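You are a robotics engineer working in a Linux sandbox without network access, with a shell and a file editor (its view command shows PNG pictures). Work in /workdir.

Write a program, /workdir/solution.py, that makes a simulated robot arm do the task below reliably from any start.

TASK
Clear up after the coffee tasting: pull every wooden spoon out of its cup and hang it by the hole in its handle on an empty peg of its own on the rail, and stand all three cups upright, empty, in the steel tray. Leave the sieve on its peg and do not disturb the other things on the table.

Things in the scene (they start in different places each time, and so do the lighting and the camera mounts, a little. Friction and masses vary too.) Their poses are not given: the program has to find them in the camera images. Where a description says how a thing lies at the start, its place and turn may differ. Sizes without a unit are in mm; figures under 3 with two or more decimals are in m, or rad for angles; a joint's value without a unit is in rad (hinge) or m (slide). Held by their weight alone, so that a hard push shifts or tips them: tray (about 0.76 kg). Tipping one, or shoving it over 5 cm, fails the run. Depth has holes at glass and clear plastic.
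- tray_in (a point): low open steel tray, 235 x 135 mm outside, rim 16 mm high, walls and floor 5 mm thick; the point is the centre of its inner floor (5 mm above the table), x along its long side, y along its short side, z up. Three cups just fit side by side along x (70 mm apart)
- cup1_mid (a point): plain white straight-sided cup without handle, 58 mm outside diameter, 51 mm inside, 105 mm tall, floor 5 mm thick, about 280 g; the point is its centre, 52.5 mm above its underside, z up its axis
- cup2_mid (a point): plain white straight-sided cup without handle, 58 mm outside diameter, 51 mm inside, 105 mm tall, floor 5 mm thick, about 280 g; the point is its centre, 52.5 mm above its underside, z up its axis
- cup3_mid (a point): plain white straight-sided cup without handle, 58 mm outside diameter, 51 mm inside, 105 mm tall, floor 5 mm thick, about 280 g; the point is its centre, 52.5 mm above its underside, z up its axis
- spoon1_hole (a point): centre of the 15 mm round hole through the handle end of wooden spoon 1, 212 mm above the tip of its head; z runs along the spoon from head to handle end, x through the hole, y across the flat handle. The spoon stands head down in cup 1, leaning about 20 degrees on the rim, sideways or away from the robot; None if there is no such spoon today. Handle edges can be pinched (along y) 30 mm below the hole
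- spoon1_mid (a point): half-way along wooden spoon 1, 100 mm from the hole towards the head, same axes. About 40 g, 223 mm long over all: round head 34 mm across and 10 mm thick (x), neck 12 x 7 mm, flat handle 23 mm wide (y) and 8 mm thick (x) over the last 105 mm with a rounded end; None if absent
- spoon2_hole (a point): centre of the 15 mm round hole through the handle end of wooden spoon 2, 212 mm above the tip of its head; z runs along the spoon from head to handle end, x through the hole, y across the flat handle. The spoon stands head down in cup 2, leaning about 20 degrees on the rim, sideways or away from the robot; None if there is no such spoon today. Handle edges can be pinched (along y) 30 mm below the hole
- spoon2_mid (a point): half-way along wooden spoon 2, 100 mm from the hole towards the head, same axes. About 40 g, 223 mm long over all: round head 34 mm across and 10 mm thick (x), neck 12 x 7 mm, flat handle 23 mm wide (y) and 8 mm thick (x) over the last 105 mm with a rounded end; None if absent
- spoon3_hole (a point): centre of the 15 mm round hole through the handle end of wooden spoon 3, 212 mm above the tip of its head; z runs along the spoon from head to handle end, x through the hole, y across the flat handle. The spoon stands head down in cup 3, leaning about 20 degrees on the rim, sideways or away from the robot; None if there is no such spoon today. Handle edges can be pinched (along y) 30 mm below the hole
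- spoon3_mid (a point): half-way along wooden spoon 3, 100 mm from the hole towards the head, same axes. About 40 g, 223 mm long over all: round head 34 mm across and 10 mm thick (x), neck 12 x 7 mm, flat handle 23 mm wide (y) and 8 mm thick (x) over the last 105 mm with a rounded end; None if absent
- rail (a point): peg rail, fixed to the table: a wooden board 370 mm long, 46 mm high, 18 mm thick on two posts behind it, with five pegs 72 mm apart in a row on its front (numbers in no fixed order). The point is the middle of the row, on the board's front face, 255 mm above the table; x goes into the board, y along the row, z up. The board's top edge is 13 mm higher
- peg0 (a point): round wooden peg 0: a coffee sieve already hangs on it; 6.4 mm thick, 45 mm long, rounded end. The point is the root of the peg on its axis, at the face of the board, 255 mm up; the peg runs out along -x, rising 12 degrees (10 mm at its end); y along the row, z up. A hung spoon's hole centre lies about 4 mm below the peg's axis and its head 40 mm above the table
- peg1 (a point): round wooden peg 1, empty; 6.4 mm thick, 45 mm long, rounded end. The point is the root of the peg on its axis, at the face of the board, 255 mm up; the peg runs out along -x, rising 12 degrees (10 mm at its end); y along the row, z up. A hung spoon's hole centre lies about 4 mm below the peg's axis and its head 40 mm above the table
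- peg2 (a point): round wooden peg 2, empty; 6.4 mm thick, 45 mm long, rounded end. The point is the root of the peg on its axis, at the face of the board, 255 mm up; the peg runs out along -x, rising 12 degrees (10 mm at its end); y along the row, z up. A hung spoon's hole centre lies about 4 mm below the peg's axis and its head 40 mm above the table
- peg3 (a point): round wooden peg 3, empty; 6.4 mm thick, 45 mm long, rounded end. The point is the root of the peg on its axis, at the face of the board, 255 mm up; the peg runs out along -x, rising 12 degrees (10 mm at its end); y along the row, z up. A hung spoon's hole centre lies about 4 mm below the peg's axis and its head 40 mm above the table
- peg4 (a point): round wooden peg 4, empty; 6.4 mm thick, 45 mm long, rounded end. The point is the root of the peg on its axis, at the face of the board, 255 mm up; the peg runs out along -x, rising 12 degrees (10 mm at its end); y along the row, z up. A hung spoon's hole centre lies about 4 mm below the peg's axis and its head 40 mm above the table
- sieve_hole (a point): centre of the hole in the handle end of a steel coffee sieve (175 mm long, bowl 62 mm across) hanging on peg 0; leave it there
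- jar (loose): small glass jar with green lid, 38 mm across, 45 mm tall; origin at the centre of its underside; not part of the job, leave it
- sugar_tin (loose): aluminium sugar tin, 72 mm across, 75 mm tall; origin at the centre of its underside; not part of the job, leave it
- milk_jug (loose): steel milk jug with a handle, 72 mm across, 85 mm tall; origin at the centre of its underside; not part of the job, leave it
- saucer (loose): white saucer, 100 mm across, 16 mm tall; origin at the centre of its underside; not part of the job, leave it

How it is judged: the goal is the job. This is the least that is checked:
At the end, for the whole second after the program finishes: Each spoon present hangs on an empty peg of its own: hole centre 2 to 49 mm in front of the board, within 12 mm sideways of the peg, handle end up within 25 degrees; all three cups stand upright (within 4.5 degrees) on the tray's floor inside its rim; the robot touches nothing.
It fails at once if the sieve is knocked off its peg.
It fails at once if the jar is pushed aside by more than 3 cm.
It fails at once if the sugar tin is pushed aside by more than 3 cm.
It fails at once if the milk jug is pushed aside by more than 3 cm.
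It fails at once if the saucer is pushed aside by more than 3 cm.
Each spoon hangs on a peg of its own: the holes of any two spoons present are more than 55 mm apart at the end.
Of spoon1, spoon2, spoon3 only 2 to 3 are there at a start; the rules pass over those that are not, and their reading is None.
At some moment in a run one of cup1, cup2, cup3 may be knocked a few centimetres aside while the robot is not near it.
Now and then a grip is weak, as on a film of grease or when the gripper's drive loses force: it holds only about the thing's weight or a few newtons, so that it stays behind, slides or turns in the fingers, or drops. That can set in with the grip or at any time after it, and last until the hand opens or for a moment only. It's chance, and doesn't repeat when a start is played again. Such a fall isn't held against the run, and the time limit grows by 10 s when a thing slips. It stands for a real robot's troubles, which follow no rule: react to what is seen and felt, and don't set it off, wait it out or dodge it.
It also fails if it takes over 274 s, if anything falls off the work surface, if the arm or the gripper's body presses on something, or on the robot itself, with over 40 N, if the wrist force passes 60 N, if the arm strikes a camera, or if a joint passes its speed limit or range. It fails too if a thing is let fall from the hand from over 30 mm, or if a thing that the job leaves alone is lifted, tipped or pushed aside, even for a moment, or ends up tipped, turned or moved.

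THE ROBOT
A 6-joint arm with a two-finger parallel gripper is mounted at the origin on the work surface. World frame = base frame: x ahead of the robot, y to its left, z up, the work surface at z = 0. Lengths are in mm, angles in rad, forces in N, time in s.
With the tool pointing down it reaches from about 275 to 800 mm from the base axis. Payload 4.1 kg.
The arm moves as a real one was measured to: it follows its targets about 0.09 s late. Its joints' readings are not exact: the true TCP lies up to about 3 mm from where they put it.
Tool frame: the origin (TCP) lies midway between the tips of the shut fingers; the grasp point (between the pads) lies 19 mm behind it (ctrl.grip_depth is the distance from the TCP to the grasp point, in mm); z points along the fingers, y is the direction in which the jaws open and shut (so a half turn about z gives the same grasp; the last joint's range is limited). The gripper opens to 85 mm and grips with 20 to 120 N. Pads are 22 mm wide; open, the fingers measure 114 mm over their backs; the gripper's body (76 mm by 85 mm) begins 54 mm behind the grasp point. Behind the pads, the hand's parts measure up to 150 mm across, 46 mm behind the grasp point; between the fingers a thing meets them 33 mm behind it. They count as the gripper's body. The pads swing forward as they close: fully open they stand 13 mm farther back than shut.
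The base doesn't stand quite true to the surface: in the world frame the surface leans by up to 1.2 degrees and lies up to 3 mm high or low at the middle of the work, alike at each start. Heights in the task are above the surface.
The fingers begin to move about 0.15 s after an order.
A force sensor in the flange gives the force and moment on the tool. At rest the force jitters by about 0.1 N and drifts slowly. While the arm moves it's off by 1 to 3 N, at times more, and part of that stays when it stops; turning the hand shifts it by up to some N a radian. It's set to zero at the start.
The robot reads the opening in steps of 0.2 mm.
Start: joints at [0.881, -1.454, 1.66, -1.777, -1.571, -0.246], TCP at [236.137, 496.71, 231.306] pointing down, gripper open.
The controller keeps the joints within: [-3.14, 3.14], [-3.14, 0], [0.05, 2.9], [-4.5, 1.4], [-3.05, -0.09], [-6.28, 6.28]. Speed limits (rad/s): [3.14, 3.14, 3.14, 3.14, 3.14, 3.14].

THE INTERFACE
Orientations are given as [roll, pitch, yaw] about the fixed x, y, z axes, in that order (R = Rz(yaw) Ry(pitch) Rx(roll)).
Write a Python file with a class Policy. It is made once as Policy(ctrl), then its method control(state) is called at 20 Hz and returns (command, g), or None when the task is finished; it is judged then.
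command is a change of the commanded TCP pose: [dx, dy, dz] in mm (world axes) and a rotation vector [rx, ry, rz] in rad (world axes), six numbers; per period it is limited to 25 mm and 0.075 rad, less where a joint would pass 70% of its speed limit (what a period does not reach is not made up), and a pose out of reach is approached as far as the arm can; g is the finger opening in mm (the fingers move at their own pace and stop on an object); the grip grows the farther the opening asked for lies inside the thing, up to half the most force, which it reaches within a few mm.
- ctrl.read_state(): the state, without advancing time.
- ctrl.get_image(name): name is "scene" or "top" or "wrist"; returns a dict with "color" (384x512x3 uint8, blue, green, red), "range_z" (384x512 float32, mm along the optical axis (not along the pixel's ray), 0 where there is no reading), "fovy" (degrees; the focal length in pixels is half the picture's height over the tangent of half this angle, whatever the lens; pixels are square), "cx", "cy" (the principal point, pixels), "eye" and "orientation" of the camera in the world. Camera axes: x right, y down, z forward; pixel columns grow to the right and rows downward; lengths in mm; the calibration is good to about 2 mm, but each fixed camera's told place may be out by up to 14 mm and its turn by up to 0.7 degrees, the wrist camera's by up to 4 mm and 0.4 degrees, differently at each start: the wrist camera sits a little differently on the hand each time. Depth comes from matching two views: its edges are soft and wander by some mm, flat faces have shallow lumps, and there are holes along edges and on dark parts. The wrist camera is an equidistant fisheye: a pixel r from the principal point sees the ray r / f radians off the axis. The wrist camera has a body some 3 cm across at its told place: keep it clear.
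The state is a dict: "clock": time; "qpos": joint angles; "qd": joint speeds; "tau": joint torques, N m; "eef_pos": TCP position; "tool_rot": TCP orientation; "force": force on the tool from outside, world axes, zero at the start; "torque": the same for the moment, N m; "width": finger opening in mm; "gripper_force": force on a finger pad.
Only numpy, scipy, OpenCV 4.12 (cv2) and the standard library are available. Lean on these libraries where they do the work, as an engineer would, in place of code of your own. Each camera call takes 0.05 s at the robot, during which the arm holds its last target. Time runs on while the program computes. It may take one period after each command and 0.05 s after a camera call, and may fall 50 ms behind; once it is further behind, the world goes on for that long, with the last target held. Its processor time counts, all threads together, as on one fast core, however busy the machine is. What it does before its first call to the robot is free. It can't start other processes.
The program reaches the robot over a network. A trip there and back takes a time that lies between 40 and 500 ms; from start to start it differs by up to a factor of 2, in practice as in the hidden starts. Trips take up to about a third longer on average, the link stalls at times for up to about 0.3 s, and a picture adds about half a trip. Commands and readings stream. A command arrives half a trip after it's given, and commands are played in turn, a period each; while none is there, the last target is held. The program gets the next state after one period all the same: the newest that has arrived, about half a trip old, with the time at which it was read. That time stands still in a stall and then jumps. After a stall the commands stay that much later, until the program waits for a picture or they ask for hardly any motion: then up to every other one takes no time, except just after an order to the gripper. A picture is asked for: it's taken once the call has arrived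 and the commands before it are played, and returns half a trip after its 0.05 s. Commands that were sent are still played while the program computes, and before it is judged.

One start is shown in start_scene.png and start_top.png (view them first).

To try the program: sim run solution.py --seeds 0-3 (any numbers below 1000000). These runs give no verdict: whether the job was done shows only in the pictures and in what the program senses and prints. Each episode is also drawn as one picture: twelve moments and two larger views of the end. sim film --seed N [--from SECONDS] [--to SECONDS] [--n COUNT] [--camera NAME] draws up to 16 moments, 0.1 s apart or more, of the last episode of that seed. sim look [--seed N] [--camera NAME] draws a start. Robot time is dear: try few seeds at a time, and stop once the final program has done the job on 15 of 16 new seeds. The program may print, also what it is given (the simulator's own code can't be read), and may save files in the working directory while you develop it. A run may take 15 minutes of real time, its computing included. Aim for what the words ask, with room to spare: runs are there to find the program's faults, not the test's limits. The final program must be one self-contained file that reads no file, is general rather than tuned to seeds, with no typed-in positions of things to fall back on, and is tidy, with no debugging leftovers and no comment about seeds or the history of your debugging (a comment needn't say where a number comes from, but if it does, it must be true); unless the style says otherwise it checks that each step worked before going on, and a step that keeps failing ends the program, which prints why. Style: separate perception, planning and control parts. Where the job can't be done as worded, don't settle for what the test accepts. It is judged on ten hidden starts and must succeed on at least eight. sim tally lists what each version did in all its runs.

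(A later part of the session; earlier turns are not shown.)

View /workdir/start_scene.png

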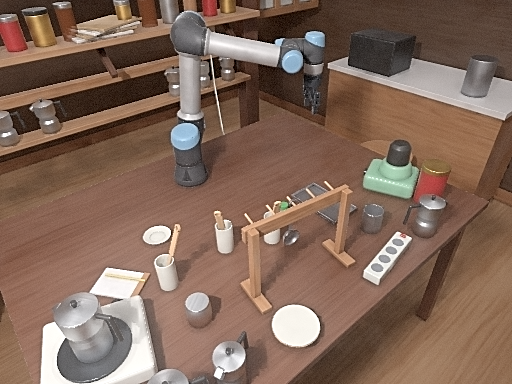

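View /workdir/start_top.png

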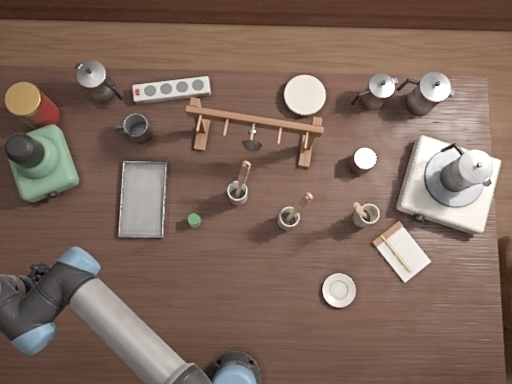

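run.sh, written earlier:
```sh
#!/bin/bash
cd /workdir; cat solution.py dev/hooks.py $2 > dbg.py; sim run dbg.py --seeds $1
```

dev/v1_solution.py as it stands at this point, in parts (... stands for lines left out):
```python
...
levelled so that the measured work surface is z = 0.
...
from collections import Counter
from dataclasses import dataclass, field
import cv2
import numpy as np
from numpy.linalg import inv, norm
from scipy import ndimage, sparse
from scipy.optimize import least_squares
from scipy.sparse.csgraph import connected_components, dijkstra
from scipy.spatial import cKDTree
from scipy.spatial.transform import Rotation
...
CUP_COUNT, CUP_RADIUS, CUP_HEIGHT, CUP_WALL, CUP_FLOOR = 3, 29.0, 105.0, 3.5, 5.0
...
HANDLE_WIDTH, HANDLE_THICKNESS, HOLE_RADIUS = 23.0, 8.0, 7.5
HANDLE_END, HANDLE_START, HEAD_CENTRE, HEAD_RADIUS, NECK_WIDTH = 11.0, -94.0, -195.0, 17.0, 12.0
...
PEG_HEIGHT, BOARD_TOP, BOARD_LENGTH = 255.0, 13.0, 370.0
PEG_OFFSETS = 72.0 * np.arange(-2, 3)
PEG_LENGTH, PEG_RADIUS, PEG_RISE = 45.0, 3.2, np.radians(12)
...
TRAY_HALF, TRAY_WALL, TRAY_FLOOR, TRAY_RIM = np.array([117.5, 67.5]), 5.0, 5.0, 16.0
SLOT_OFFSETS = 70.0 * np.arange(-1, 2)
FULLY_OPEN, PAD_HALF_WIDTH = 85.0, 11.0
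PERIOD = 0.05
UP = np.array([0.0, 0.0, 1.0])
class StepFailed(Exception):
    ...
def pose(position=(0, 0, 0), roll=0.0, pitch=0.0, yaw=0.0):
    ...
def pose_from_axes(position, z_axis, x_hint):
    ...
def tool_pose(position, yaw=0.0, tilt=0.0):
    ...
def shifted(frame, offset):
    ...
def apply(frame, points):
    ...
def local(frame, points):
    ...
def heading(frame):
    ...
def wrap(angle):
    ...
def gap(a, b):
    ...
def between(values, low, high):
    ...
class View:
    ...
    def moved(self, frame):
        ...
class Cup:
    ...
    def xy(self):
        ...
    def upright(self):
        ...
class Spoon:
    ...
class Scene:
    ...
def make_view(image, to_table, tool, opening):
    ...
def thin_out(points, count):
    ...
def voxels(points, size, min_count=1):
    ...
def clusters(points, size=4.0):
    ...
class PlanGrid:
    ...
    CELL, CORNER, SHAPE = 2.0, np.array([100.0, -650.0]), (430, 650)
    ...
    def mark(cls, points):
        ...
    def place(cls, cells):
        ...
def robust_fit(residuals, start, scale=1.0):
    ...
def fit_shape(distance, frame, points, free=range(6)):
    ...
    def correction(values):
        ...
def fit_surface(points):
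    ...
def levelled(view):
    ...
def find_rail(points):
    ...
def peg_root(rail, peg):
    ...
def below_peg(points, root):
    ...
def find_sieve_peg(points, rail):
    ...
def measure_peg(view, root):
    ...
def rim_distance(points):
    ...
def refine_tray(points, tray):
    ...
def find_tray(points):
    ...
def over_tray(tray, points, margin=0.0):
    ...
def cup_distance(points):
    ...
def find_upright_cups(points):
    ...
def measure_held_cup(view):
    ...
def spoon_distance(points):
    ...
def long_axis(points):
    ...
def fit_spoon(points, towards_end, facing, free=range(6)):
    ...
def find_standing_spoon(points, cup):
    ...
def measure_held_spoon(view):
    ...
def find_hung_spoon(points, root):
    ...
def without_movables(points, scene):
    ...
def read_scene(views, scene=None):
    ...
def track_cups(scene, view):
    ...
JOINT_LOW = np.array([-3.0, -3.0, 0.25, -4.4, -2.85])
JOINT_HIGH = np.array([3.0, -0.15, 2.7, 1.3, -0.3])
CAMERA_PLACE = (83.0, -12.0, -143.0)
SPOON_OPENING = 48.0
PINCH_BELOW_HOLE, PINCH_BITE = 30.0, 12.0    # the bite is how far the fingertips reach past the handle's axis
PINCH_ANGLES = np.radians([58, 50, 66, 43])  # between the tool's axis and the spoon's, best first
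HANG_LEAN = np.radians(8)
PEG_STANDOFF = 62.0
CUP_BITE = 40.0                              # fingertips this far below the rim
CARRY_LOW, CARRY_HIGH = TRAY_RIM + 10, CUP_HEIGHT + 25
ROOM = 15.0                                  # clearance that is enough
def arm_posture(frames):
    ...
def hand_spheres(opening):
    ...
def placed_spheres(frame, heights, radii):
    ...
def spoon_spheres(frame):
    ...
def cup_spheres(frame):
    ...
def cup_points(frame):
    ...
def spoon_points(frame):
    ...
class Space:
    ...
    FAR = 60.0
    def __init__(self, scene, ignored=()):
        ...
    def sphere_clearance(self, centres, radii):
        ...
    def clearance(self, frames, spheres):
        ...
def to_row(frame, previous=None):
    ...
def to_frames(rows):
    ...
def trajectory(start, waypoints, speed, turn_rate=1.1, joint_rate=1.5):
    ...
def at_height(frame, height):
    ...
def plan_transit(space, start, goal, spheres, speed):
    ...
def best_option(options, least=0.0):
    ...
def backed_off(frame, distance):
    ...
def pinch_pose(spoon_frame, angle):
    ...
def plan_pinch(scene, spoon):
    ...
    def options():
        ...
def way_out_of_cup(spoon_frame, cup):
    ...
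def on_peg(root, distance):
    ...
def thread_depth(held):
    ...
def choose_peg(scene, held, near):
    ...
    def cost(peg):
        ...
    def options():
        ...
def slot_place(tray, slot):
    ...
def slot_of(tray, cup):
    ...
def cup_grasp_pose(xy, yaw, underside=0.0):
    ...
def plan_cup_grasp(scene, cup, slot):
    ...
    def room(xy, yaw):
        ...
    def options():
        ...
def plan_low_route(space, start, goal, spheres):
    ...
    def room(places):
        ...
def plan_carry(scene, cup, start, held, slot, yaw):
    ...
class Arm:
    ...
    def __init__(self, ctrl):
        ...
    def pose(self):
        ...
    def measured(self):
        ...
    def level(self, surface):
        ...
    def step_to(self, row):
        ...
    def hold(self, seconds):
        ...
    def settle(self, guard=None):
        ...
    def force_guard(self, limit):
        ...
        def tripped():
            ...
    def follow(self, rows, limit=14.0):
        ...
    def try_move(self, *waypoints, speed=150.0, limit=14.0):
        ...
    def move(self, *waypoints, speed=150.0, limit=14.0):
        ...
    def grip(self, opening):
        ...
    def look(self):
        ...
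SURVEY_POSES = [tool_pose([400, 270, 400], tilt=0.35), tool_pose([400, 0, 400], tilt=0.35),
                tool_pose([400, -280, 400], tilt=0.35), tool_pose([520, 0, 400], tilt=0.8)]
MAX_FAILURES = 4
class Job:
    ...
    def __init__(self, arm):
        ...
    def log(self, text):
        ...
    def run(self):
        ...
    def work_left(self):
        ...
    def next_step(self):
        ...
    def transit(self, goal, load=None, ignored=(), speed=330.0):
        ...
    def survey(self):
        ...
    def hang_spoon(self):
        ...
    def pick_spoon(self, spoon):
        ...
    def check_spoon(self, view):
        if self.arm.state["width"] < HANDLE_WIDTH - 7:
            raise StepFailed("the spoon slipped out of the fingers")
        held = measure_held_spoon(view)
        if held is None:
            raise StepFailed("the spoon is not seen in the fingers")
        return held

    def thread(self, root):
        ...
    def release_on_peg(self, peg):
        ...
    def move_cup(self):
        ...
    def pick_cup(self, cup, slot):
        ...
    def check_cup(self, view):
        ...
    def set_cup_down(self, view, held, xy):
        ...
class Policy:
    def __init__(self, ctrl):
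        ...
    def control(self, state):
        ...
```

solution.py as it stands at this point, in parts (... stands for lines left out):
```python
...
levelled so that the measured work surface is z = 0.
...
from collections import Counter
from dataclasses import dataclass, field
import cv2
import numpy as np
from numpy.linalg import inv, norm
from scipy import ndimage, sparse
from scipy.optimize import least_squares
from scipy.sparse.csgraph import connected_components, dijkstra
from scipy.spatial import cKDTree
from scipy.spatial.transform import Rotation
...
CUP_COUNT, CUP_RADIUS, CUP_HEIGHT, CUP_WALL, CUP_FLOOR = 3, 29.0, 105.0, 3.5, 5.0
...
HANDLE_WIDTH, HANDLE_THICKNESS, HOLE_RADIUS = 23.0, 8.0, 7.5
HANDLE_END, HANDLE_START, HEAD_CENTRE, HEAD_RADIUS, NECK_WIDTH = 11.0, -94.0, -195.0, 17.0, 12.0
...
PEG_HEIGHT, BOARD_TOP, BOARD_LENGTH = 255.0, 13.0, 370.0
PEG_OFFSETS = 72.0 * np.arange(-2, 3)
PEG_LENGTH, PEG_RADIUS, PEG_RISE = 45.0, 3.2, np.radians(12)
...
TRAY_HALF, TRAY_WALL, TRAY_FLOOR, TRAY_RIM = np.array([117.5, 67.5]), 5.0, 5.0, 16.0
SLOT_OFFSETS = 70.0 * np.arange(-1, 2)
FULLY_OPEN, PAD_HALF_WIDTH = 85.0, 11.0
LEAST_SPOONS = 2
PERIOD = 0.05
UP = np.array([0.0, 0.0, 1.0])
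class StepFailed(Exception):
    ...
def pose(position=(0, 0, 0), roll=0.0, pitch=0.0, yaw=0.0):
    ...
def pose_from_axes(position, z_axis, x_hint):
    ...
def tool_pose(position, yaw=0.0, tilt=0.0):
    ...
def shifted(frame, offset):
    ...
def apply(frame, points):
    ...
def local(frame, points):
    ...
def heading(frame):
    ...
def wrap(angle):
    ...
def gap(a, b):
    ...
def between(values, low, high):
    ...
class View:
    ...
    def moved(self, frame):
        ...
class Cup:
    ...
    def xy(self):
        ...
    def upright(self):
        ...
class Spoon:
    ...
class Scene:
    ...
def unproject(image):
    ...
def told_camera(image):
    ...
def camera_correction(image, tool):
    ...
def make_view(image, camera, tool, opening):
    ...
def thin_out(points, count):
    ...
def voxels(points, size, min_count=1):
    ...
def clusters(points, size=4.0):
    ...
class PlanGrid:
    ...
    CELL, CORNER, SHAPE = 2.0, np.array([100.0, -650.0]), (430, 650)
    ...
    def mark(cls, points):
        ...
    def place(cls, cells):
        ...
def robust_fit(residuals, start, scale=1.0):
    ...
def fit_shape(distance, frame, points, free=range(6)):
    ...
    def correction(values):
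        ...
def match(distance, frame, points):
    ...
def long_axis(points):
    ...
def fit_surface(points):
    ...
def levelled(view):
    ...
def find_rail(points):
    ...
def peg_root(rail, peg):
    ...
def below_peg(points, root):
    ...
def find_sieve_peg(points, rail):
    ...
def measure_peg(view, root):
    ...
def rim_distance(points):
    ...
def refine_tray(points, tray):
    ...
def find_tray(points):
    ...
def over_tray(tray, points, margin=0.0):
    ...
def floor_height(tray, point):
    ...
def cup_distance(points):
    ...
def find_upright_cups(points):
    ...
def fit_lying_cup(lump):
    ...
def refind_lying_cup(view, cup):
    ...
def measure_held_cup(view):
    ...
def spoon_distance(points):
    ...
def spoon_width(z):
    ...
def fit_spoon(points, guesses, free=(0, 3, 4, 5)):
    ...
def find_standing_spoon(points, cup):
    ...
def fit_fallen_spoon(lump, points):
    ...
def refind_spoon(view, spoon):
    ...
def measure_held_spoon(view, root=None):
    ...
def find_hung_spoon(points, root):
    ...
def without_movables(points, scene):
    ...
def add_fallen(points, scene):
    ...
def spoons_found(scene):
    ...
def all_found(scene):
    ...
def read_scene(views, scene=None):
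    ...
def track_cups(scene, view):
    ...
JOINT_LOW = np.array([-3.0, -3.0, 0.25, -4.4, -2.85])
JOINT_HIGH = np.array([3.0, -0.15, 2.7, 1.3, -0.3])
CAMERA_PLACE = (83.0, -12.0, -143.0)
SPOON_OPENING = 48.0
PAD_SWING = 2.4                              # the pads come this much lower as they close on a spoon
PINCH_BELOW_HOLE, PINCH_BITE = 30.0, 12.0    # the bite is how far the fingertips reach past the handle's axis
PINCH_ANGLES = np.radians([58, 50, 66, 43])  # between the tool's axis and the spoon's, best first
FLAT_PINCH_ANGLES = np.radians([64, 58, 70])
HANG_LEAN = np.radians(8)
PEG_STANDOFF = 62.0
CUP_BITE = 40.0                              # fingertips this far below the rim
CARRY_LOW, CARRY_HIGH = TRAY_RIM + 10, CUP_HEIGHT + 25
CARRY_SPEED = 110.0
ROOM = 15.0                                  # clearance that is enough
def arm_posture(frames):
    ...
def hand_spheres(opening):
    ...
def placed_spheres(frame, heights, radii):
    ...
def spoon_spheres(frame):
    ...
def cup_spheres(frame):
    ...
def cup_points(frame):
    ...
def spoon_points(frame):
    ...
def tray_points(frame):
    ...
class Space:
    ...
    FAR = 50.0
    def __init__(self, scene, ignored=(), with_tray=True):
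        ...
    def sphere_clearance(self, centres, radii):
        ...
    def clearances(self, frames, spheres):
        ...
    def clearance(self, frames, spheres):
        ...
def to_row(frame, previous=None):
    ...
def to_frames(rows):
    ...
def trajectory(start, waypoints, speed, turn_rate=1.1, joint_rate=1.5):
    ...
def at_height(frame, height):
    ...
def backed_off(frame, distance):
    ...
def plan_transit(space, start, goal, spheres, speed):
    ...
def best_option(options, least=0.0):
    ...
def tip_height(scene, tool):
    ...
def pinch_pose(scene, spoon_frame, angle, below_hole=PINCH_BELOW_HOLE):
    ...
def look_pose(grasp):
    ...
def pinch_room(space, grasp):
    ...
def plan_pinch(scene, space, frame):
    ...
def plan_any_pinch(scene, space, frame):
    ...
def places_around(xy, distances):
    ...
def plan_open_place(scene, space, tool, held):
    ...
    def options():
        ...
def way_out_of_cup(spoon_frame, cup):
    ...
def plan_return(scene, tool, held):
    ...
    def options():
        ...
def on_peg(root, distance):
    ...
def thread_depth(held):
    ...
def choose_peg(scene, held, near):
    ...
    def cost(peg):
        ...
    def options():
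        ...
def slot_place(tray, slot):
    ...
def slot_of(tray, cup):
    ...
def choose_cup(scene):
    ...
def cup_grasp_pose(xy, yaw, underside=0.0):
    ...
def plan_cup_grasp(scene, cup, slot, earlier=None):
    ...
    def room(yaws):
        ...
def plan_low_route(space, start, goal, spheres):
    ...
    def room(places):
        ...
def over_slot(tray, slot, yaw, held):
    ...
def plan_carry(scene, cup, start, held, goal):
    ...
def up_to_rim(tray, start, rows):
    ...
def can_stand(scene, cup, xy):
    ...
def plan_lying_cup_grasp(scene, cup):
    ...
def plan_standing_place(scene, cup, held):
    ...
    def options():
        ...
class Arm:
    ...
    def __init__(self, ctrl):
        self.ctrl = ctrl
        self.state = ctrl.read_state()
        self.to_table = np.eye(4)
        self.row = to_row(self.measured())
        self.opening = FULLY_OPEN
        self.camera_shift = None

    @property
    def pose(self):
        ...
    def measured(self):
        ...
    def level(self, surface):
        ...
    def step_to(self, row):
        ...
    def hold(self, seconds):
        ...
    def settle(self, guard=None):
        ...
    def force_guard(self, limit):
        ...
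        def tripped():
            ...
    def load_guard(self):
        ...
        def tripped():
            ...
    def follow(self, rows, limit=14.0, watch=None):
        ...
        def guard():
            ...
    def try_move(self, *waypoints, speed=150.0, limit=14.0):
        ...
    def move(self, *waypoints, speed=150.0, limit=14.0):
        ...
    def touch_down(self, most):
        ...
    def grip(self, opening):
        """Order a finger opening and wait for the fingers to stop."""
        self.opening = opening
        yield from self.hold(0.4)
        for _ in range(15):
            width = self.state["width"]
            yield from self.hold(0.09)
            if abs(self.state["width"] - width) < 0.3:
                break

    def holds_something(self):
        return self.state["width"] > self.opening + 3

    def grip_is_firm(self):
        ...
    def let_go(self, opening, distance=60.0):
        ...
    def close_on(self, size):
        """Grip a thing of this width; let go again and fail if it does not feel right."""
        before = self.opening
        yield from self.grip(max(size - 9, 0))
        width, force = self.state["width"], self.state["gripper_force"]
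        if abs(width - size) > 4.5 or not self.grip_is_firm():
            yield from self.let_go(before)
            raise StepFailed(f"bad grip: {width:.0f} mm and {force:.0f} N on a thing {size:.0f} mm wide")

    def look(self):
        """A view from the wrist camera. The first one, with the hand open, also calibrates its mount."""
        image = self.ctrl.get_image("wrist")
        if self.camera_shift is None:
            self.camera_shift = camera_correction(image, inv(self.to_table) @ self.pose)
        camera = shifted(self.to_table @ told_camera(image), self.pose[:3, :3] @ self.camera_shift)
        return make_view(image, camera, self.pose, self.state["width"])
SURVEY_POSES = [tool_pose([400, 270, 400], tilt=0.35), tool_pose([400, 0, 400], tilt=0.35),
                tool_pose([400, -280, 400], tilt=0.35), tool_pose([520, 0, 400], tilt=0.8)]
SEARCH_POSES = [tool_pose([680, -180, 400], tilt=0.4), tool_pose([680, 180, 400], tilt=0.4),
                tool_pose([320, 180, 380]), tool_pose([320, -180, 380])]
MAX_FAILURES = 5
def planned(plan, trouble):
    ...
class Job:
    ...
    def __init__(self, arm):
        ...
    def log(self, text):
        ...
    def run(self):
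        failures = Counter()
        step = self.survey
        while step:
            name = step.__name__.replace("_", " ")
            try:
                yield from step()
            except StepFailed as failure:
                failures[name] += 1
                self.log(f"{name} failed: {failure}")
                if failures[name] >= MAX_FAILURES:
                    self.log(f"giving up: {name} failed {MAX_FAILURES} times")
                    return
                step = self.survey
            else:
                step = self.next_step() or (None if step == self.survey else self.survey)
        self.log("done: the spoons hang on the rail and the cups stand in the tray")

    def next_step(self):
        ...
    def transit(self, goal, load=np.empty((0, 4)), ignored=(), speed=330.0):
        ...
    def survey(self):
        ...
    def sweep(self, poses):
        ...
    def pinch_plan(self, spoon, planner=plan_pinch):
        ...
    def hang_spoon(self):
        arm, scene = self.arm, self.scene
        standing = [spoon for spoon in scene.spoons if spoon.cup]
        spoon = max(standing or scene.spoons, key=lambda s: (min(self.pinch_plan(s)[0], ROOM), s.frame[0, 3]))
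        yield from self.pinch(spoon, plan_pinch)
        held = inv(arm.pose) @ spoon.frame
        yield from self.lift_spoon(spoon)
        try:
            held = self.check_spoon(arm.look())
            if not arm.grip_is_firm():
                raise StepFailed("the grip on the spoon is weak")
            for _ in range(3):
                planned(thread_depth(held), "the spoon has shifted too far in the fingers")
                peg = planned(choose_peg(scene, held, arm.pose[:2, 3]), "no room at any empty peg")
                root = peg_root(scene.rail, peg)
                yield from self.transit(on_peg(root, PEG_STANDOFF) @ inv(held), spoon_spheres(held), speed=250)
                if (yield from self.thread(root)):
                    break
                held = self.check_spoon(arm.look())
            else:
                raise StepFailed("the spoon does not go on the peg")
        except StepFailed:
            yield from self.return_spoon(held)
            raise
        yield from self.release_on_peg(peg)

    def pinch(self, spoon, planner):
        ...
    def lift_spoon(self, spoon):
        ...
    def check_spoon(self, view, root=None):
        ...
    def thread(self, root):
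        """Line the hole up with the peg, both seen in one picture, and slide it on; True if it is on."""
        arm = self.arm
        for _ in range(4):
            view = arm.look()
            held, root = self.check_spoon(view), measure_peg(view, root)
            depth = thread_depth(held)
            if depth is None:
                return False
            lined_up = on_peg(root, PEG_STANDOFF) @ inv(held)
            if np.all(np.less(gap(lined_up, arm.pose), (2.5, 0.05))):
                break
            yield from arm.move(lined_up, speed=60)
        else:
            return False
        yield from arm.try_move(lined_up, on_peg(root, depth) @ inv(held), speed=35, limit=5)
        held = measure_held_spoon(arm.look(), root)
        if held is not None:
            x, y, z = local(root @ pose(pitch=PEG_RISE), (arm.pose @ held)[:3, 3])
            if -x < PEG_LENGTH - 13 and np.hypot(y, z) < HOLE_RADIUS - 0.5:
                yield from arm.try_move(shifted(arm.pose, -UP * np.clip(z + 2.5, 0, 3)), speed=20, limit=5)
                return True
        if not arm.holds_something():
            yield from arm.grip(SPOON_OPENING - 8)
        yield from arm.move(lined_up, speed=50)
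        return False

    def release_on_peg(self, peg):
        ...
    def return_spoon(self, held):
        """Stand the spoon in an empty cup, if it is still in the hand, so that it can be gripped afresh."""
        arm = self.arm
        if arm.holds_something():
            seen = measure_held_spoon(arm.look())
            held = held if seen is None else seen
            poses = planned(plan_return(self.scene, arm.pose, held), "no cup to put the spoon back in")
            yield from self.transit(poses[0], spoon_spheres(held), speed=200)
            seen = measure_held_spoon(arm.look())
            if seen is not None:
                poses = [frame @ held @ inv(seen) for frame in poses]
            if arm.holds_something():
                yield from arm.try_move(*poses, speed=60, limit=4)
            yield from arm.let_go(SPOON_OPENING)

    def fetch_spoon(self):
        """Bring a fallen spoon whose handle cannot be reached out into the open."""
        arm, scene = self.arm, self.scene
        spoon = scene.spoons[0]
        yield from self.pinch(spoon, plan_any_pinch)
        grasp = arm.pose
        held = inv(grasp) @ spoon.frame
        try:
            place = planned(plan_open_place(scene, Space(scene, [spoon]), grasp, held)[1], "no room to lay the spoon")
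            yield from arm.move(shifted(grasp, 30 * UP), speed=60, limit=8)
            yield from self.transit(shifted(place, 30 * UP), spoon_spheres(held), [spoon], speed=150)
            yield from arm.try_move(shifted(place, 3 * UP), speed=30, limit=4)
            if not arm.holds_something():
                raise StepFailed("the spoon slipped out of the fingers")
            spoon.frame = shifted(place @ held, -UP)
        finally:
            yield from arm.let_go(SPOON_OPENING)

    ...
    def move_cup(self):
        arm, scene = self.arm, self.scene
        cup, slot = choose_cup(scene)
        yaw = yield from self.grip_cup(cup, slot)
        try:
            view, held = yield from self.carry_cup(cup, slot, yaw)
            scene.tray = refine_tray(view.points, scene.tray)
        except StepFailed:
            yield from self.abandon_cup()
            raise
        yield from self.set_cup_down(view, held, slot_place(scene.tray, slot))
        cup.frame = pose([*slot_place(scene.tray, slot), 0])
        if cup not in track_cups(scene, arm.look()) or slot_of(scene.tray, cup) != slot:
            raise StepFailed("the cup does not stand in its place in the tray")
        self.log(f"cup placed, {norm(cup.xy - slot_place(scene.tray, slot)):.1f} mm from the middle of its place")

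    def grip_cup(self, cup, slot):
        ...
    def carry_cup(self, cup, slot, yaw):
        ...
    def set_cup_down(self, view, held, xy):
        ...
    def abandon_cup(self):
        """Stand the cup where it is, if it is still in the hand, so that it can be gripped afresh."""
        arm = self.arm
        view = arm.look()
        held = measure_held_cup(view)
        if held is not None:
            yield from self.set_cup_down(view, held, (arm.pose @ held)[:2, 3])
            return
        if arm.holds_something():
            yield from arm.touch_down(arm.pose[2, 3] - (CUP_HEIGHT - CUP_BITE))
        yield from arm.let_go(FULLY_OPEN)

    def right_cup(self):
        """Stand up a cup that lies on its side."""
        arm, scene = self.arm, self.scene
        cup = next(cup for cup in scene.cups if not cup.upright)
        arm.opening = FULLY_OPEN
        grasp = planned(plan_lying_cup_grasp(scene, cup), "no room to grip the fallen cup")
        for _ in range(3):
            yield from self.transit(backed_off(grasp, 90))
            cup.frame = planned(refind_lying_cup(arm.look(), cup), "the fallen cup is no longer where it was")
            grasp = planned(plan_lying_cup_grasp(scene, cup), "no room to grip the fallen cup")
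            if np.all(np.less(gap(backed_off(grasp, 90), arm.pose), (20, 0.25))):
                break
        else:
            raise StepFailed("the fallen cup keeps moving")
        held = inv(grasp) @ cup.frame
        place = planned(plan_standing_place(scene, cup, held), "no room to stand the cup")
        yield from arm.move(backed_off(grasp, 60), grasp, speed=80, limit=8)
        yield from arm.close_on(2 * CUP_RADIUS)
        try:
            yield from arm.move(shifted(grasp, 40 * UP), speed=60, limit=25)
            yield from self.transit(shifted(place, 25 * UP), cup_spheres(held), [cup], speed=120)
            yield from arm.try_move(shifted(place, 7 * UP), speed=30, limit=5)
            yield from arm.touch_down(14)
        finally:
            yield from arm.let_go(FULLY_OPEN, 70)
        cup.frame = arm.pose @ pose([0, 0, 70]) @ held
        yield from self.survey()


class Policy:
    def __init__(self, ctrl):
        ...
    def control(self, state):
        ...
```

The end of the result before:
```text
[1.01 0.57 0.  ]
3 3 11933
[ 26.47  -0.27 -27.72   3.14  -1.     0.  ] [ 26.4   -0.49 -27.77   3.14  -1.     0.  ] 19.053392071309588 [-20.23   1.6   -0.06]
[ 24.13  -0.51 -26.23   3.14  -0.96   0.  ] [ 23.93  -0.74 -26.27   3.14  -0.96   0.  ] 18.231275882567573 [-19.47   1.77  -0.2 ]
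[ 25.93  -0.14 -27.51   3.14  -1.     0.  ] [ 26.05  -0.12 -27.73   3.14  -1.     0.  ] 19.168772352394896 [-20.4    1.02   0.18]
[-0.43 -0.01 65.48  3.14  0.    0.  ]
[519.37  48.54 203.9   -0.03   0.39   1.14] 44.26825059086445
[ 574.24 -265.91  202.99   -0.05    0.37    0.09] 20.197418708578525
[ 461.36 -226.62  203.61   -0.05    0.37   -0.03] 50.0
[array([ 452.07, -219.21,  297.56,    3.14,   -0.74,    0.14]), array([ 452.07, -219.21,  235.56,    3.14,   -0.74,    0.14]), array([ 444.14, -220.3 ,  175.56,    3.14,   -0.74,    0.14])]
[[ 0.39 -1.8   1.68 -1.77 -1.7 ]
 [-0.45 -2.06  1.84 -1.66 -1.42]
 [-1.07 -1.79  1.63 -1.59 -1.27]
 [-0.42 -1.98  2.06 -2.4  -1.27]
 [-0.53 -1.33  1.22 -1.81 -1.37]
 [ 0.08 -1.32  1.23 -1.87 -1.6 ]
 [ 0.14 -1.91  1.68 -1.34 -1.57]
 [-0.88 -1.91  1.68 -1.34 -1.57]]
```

```bash
cd /workdir; cat > dev/ed.py <<'E'
s=open('/workdir/solution.py').read()
def rep(a,b):
    global s
    assert s.count(a)==1,(s.count(a),a)
    s=s.replace(a,b)
def span(a,b,new):
    global s
    i=s.index(a); j=s.index(b,i) if b else len(s)
    s=s[:i]+new+s[j:]
def save(): open('/workdir/solution.py','w').write(s)
E
cd dev; python3 - <<'E'
from ed import *
rep('''        self.camera_shift = None

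''','''        self.gripping = False
        self.camera_shift = None

''')
rep('''        self.opening = opening
        yield from self.hold(0.4)''','''        self.opening, self.gripping = opening, False
        yield from self.hold(0.4)''')
rep('''return self.state["width"] > self.opening + 3''','''return self.gripping and self.state["width"] > self.opening + 3''')
rep('''{size:.0f} mm wide")
''','''{size:.0f} mm wide")
        self.gripping = True

    def put_down_here(self, opening):
        """Lower what the hand still holds until it touches, then let go."""
        if self.holds_something():
            yield from self.touch_down(self.pose[2, 3])
        yield from self.let_go(opening)
''')
rep('''            yield from arm.try_move(shifted(place, 3 * UP), speed=30, limit=4)
            if not arm.holds_something():
                raise StepFailed("the spoon slipped out of the fingers")
            spoon.frame = shifted(place @ held, -UP)
        finally:
            yield from arm.let_go(SPOON_OPENING)
''','''            yield from arm.try_move(shifted(place, 4 * UP), speed=30, limit=4)
        except StepFailed:
            yield from arm.put_down_here(SPOON_OPENING)
            raise
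        yield from arm.put_down_here(SPOON_OPENING)
        spoon.frame = place @ held
        yield from self.survey()
''')
rep('''            yield from arm.touch_down(14)
        finally:
            yield from arm.let_go(FULLY_OPEN, 70)
        cup.frame = arm.pose @ pose([0, 0, 70]) @ held
''','''        except StepFailed:
            yield from arm.put_down_here(FULLY_OPEN)
            raise
        yield from arm.put_down_here(FULLY_OPEN)
        cup.frame = place @ held
''')
rep('''        if held is not None:
            yield from self.set_cup_down(view, held, (arm.pose @ held)[:2, 3])
            return
        if arm.holds_something():
            yield from arm.touch_down(arm.pose[2, 3] - (CUP_HEIGHT - CUP_BITE))
        yield from arm.let_go(FULLY_OPEN)
''','''        if held is None:
            yield from arm.put_down_here(FULLY_OPEN)
        else:
            yield from self.set_cup_down(view, held, (arm.pose @ held)[:2, 3])
''')
rep('''                    return
                step = self.survey
''','''                    return
                if self.arm.holds_something():
                    self.log("giving up: what the hand holds cannot be put down")
                    return
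                step = self.survey
''')
rep('''                yield from arm.try_move(*poses, speed=60, limit=4)
            yield from arm.let_go(SPOON_OPENING)
''','''                yield from arm.try_move(*poses, speed=60, limit=4)
        yield from arm.let_go(SPOON_OPENING)
''')
rep('''        if not arm.holds_something():
            yield from arm.grip(SPOON_OPENING - 8)
        yield from arm.move(lined_up''','''        if not arm.holds_something():
            raise StepFailed("the spoon slipped out of the fingers")
        yield from arm.move(lined_up''')
save()
E
cd ..; time dev/run.sh 2-5
```

```text
seed 2: ran (106.01 s, 0.94 s of it while the program computed)
  peaks (forces smoothed over 0.04 s; joint_speed as a share of its limit): {'wrist_N': 18.41, 'joint_speed': 0.45}
  printed:
    rec /workdir/data/r218929619
          [2.8 #-1] camera_correction [ 3.  -2.7  0. ]
       7.9 s  survey: 0 of 3 cups in the tray, 0 of 2 spoons hung, 0 things fallen
          [14.1 #5] measure_held_spoon [ 25.4  -0.3 -27.6 180.  -58.9   0. ]
          [14.1 #5] choose_peg 4
          [18.9 #6] measure_held_spoon [ 25.3  -0.5 -27.8 180.  -57.8   0. ]
          [18.9 #6] measure_peg [-0.1  1.  -0. ]
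          [20.8 #7] measure_held_spoon [ 25.1  -0.3 -27.7 180.  -57.8   0. ]
      23.1 s  spoon hung, 28 mm in front of the board
          [28.7 #10] measure_held_spoon [ 25.1  -0.5 -27.4 180.  -57.9   0. ]
          [28.7 #10] choose_peg 0
          [30.5 #11] measure_held_spoon [ 24.9  -0.4 -27.3 180.  -57.9   0. ]
          [30.5 #11] measure_peg [-0.5  0.3 -0.7]
          [32.4 #12] measure_held_spoon [ 25.2  -0.1 -27.5 180.  -58.6   0. ]
      34.8 s  spoon hung, 28 mm in front of the board
          [42.4 #15] measure_held_cup (array([ -1.3,   0.1,  66. , 180. ,   0.3,   0. ]), 25.0)
          [42.4 #15] plan_carry (70, 'maxz', np.float64(91.0))
          [46.1 #16] measure_held_cup (array([ -1.5,   0. ,  66.1, 180. ,   0.1,   0. ]), 24.9)
          [46.1 #16] plan_carry (33, 'maxz', np.float64(91.0))
          [49.2 #17] measure_held_cup (array([ -1.4,   0.1,  66.2, 180. ,   0.2,   0. ]), 24.8)
      56.0 s  cup placed, 1.8 mm from the middle of its place
          [64.7 #21] measure_held_cup (array([ -1.6,  -0.3,  66.4, 180. ,   0.3,   0. ]), 24.6)
          [64.7 #21] plan_carry (92, 'maxz', np.float64(91.0))
          [69.3 #22] measure_held_cup (array([ -1.7,  -0.1,  66.5, 180. ,   0.3,   0. ]), 24.5)
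          [69.3 #22] plan_carry (34, 'maxz', np.float64(91.0))
          [72.4 #23] measure_held_cup (array([ -1.4,   0. ,  66.6, 180. ,   0.4,   0. ]), 24.4)
      79.0 s  cup placed, 1.0 mm from the middle of its place
          [84.9 #26] measure_held_cup (array([ -1.5,  -0.2,  67. , 180. ,   0.2,   0. ]), 24.0)
          [84.9 #26] plan_carry (135, 'maxz', np.float64(91.0))
          [90.8 #27] measure_held_cup (array([ -1.7,   0. ,  67. , 180. ,   0.2,   0. ]), 24.0)
          [90.8 #27] plan_carry (35, 'maxz', np.float64(91.0))
          [92.9 #28] measure_held_cup (array([ -1.5,  -0. ,  67.1, 180. ,   0.3,   0. ]), 23.9)
      97.7 s  cup placed, 1.3 mm from the middle of its place
     104.4 s  survey: 3 of 3 cups in the tray, 2 of 2 spoons hung, 0 things fallen
     104.4 s  done: the spoons hang on the rail and the cups stand in the tray
seed 3: ran (170.01 s, 10.09 s of it while the program computed)
  peaks (forces smoothed over 0.04 s; joint_speed as a share of its limit): {'wrist_N': 4.45, 'joint_speed': 0.47}
  printed:
    rec /workdir/data/r218930035
          [2.7 #-1] camera_correction [-0.6 -2.7  0. ]
      15.2 s  survey: 0 of 4 cups in the tray, 0 of 2 spoons hung, 0 things fallen
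      15.2 s  survey failed: expected 3 cups and at least 2 spoons
      31.0 s  survey: 0 of 5 cups in the tray, 0 of 3 spoons hung, 0 things fallen
      31.0 s  survey failed: expected 3 cups and at least 3 spoons
      47.3 s  survey: 0 of 3 cups in the tray, 0 of 3 spoons hung, 1 things fallen
          [54.1 #25] measure_held_spoon [ 25.8  -0.8 -27.7 180.  -57.7   0. ]
          [54.1 #25] choose_peg 1
          [56.2 #26] measure_held_spoon [ 25.6  -0.7 -27.8 180.  -57.8   0. ]
          [56.2 #26] measure_peg [-0.3 -0.5  0.4]
          [58.0 #27] measure_held_spoon [ 25.7  -0.5 -27.9 180.  -57.7   0. ]
      60.5 s  spoon hung, 6 mm in front of the board
      68.3 s  hang spoon failed: the spoon slipped out of the fingers
      83.6 s  survey: 0 of 4 cups in the tray, 1 of 3 spoons hung, 1 things fallen
      83.6 s  survey failed: expected 3 cups and at least 3 spoons
      99.6 s  survey: 0 of 3 cups in the tray, 1 of 3 spoons hung, 1 things fallen
          [106.2 #48] measure_held_spoon [ 25.7  -1.  -27.7 180.  -58.1   0. ]
          [106.2 #48] choose_peg 2
          [109.0 #49] measure_held_spoon [ 25.6  -0.9 -27.7 180.  -57.9   0. ]
          [109.0 #49] measure_peg [ 0.  -0.5  0.3]
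          [110.8 #50] measure_held_spoon [ 25.6  -1.1 -27.7 180.  -57.8   0. ]
     113.3 s  spoon hung, 7 mm in front of the board
     113.3 s  fetch spoon failed: no clear way for the arm
     128.4 s  survey: 0 of 4 cups in the tray, 2 of 3 spoons hung, 1 things fallen
     128.4 s  survey failed: expected 3 cups and at least 3 spoons
     137.1 s  survey: 0 of 3 cups in the tray, 2 of 3 spoons hung, 1 things fallen
     137.1 s  fetch spoon failed: no room to pinch the spoon
     144.6 s  survey: 0 of 3 cups in the tray, 2 of 3 spoons hung, 1 things fallen
     144.6 s  fetch spoon failed: no room to pinch the spoon
     152.3 s  survey: 0 of 3 cups in the tray, 2 of 3 spoons hung, 1 things fallen
     152.3 s  fetch spoon failed: no room to pinch the spoon
     167.6 s  survey: 0 of 4 cups in the tray, 2 of 3 spoons hung, 1 things fallen
     167.6 s  survey failed: expected 3 cups and at least 3 spoons
     167.6 s  giving up: survey failed 5 times
seed 4: ran (109.28 s, 0.92 s of it while the program computed)
  peaks (forces smoothed over 0.04 s; joint_speed as a share of its limit): {'wrist_N': 12.38, 'joint_speed': 0.64}
  printed:
    rec /workdir/data/r218929746
          [2.7 #-1] camera_correction [-1.  -2.5  0. ]
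       7.7 s  survey: 0 of 3 cups in the tray, 0 of 2 spoons hung, 0 things fallen
          [13.6 #5] measure_held_spoon [ 25.9  -0.7 -27.9 180.  -58.3   0. ]
          [13.6 #5] choose_peg 2
          [15.5 #6] measure_held_spoon [ 25.8  -0.8 -28.  180.  -58.3   0. ]
          [15.5 #6] measure_peg [ 0.4 -0.9  2.7]
          [16.1 #7] measure_held_spoon [ 25.9  -0.8 -28.  180.  -58.4   0. ]
          [16.1 #7] measure_peg [-0.  -0.1 -0. ]
          [17.9 #8] measure_held_spoon [ 25.9  -0.8 -28.1 180.  -58.3   0. ]
      20.1 s  spoon hung, 25 mm in front of the board
          [25.7 #11] measure_held_spoon [ 25.9  -0.7 -28.  180.  -58.2   0. ]
          [25.7 #11] choose_peg 3
          [29.0 #12] measure_held_spoon [ 25.8  -0.6 -27.9 180.  -58.2   0. ]
          [29.0 #12] measure_peg [ 0.9 -0.7  2.8]
          [29.6 #13] measure_held_spoon [ 25.8  -0.7 -27.9 180.  -58.2   0. ]
          [29.6 #13] measure_peg [ 0. -0. -0.]
          [31.4 #14] measure_held_spoon [ 25.8  -0.7 -28.  180.  -58.1   0. ]
      33.7 s  spoon hung, 27 mm in front of the board
          [38.7 #17] measure_held_cup (array([ -1.5,  -0.4,  64. , 180. ,   0.1,   0. ]), 27.0)
          [38.7 #17] plan_carry (71, 'maxz', np.float64(91.0))
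          [41.6 #18] measure_held_cup (array([ -1.4,  -0.3,  64.2, 180. ,   0.2,   0. ]), 26.8)
          [41.6 #18] plan_carry (34, 'maxz', np.float64(91.0))
          [44.8 #19] measure_held_cup (array([ -1.4,  -0.1,  64.2, 180. ,   0.2,   0. ]), 26.8)
      50.2 s  cup placed, 1.0 mm from the middle of its place
          [55.6 #22] measure_held_cup (array([ -1.9,  -0.4,  89.6, 180. ,  -0.4,   0. ]), 1.4)
          [55.6 #23] measure_held_cup (array([ -1.5,  -0.3,  89.5, 180. ,  -0.2,   0. ]), 1.5)
      59.4 s  move cup failed: the cup is slipping in the fingers
      66.9 s  survey: 1 of 3 cups in the tray, 2 of 2 spoons hung, 0 things fallen
          [71.7 #29] measure_held_cup (array([ -1.2,  -0.4,  64. , 180. ,   0.1,   0. ]), 27.0)
          [71.7 #29] plan_carry (108, 'maxz', np.float64(91.0))
          [76.4 #30] measure_held_cup (array([ -1.2,  -0.3,  64.1, 180. ,   0.2,   0. ]), 26.9)
          [76.4 #30] plan_carry (32, 'maxz', np.float64(91.0))
          [78.4 #31] measure_held_cup (array([ -1.2,  -0.2,  64.2, 180. ,   0.2,   0. ]), 26.8)
      82.7 s  cup placed, 0.9 mm from the middle of its place
          [88.7 #34] measure_held_cup (array([ -1.2,  -0.5,  64.6, 180. ,   0.3,   0. ]), 26.4)
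          [88.7 #34] plan_carry (132, 'maxz', np.float64(91.0))
          [94.5 #35] measure_held_cup (array([ -1.4,  -0.2,  64.5, 180. ,   0.2,   0. ]), 26.5)
          [94.5 #35] plan_carry (31, 'maxz', np.float64(91.0))
          [96.5 #36] measure_held_cup (array([ -1.1,  -0.1,  64.6, 180. ,   0.3,   0. ]), 26.4)
     101.0 s  cup placed, 0.8 mm from the middle of its place
     107.7 s  survey: 3 of 3 cups in the tray, 2 of 2 spoons hung, 0 things fallen
     107.7 s  done: the spoons hang on the rail and the cups stand in the tray
seed 5: ran (98.36 s, 0.85 s of it while the program computed)
  peaks (forces smoothed over 0.04 s; joint_speed as a share of its limit): {'wrist_N': 22.9, 'joint_speed': 0.46}
  printed:
    rec /workdir/data/r218929618
          [3.0 #-1] camera_correction [-2.4 -3.5  0. ]
       8.2 s  survey: 0 of 3 cups in the tray, 0 of 2 spoons hung, 0 things fallen
          [14.6 #5] measure_held_spoon [ 25.8  -0.8 -28.3 180.  -57.7   0. ]
          [14.6 #5] choose_peg 4
          [18.8 #6] measure_held_spoon [ 25.7  -0.8 -28.3 180.  -57.6   0. ]
          [18.8 #6] measure_peg [0.4 1.2 1.8]
          [20.7 #7] measure_held_spoon [ 25.7  -0.6 -28.3 180.  -57.7   0. ]
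      23.3 s  spoon hung, 6 mm in front of the board
          [28.9 #10] measure_held_spoon [ 25.6  -1.  -28.  180.  -57.7   0. ]
          [28.9 #10] choose_peg 0
          [30.5 #11] measure_held_spoon [ 25.5  -1.  -28.  180.  -57.7   0. ]
          [30.5 #11] measure_peg [-0.6  0.2  1.4]
          [32.5 #12] measure_held_spoon [ 25.5  -1.2 -28.  180.  -57.8   0. ]
      35.1 s  spoon hung, 7 mm in front of the board
          [40.3 #15] measure_held_cup (array([ -1.7,  -0.7,  64.8, 180. ,   0.3,   0. ]), 26.2)
          [40.3 #15] plan_carry (54, 'maxz', np.float64(91.0))
          [42.3 #16] measure_held_cup (array([ -2. ,  -0.5,  64.9, 180. ,   0.2,   0. ]), 26.1)
          [42.3 #16] plan_carry (34, 'maxz', np.float64(91.0))
          [45.5 #17] measure_held_cup (array([ -1.6,  -0.5,  64.9, 180. ,   0.4,   0. ]), 26.1)
      51.3 s  cup placed, 1.0 mm from the middle of its place
          [57.1 #20] measure_held_cup (array([ -1.5,  -0.5,  65. , 180. ,   0.3,   0. ]), 26.0)
          [57.1 #20] plan_carry (127, 'maxz', np.float64(91.0))
          [62.5 #21] measure_held_cup (array([ -1.8,  -0.6,  64.8, 180. ,   0.1,   0. ]), 26.2)
          [62.5 #21] plan_carry (39, 'maxz', np.float64(91.0))
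          [65.0 #22] measure_held_cup (array([ -1.2,  -0.4,  65. , 180. ,   0.5,   0. ]), 26.0)
      70.1 s  cup placed, 0.9 mm from the middle of its place
          [76.1 #25] measure_held_cup (array([ -1.7,  -0.5,  65.1, 180. ,   0.3,   0. ]), 25.9)
          [76.1 #25] plan_carry (134, 'maxz', np.float64(91.0))
          [82.2 #26] measure_held_cup (array([ -1.5,  -0.5,  65. , 180. ,   0.4,   0. ]), 26.0)
          [82.2 #26] plan_carry (32, 'maxz', np.float64(91.0))
          [84.3 #27] measure_held_cup (array([ -1.4,  -0.3,  65.1, 180. ,   0.4,   0. ]), 25.9)
      89.4 s  cup placed, 1.2 mm from the middle of its place
      96.7 s  survey: 3 of 3 cups in the tray, 2 of 2 spoons hung, 0 things fallen
      96.7 s  done: the spoons hang on the rail and the cups stand in the tray
seed 2 drawn, picture: /workdir/pics/film_10_2.png
seed 3 drawn, picture: /workdir/pics/film_10_3.png
seed 4 drawn, picture: /workdir/pics/film_10_4.png
seed 5 drawn, picture: /workdir/pics/film_10_5.png
4 run

real	6m34.526s
user	0m0.042s
sys	0m0.017s
```

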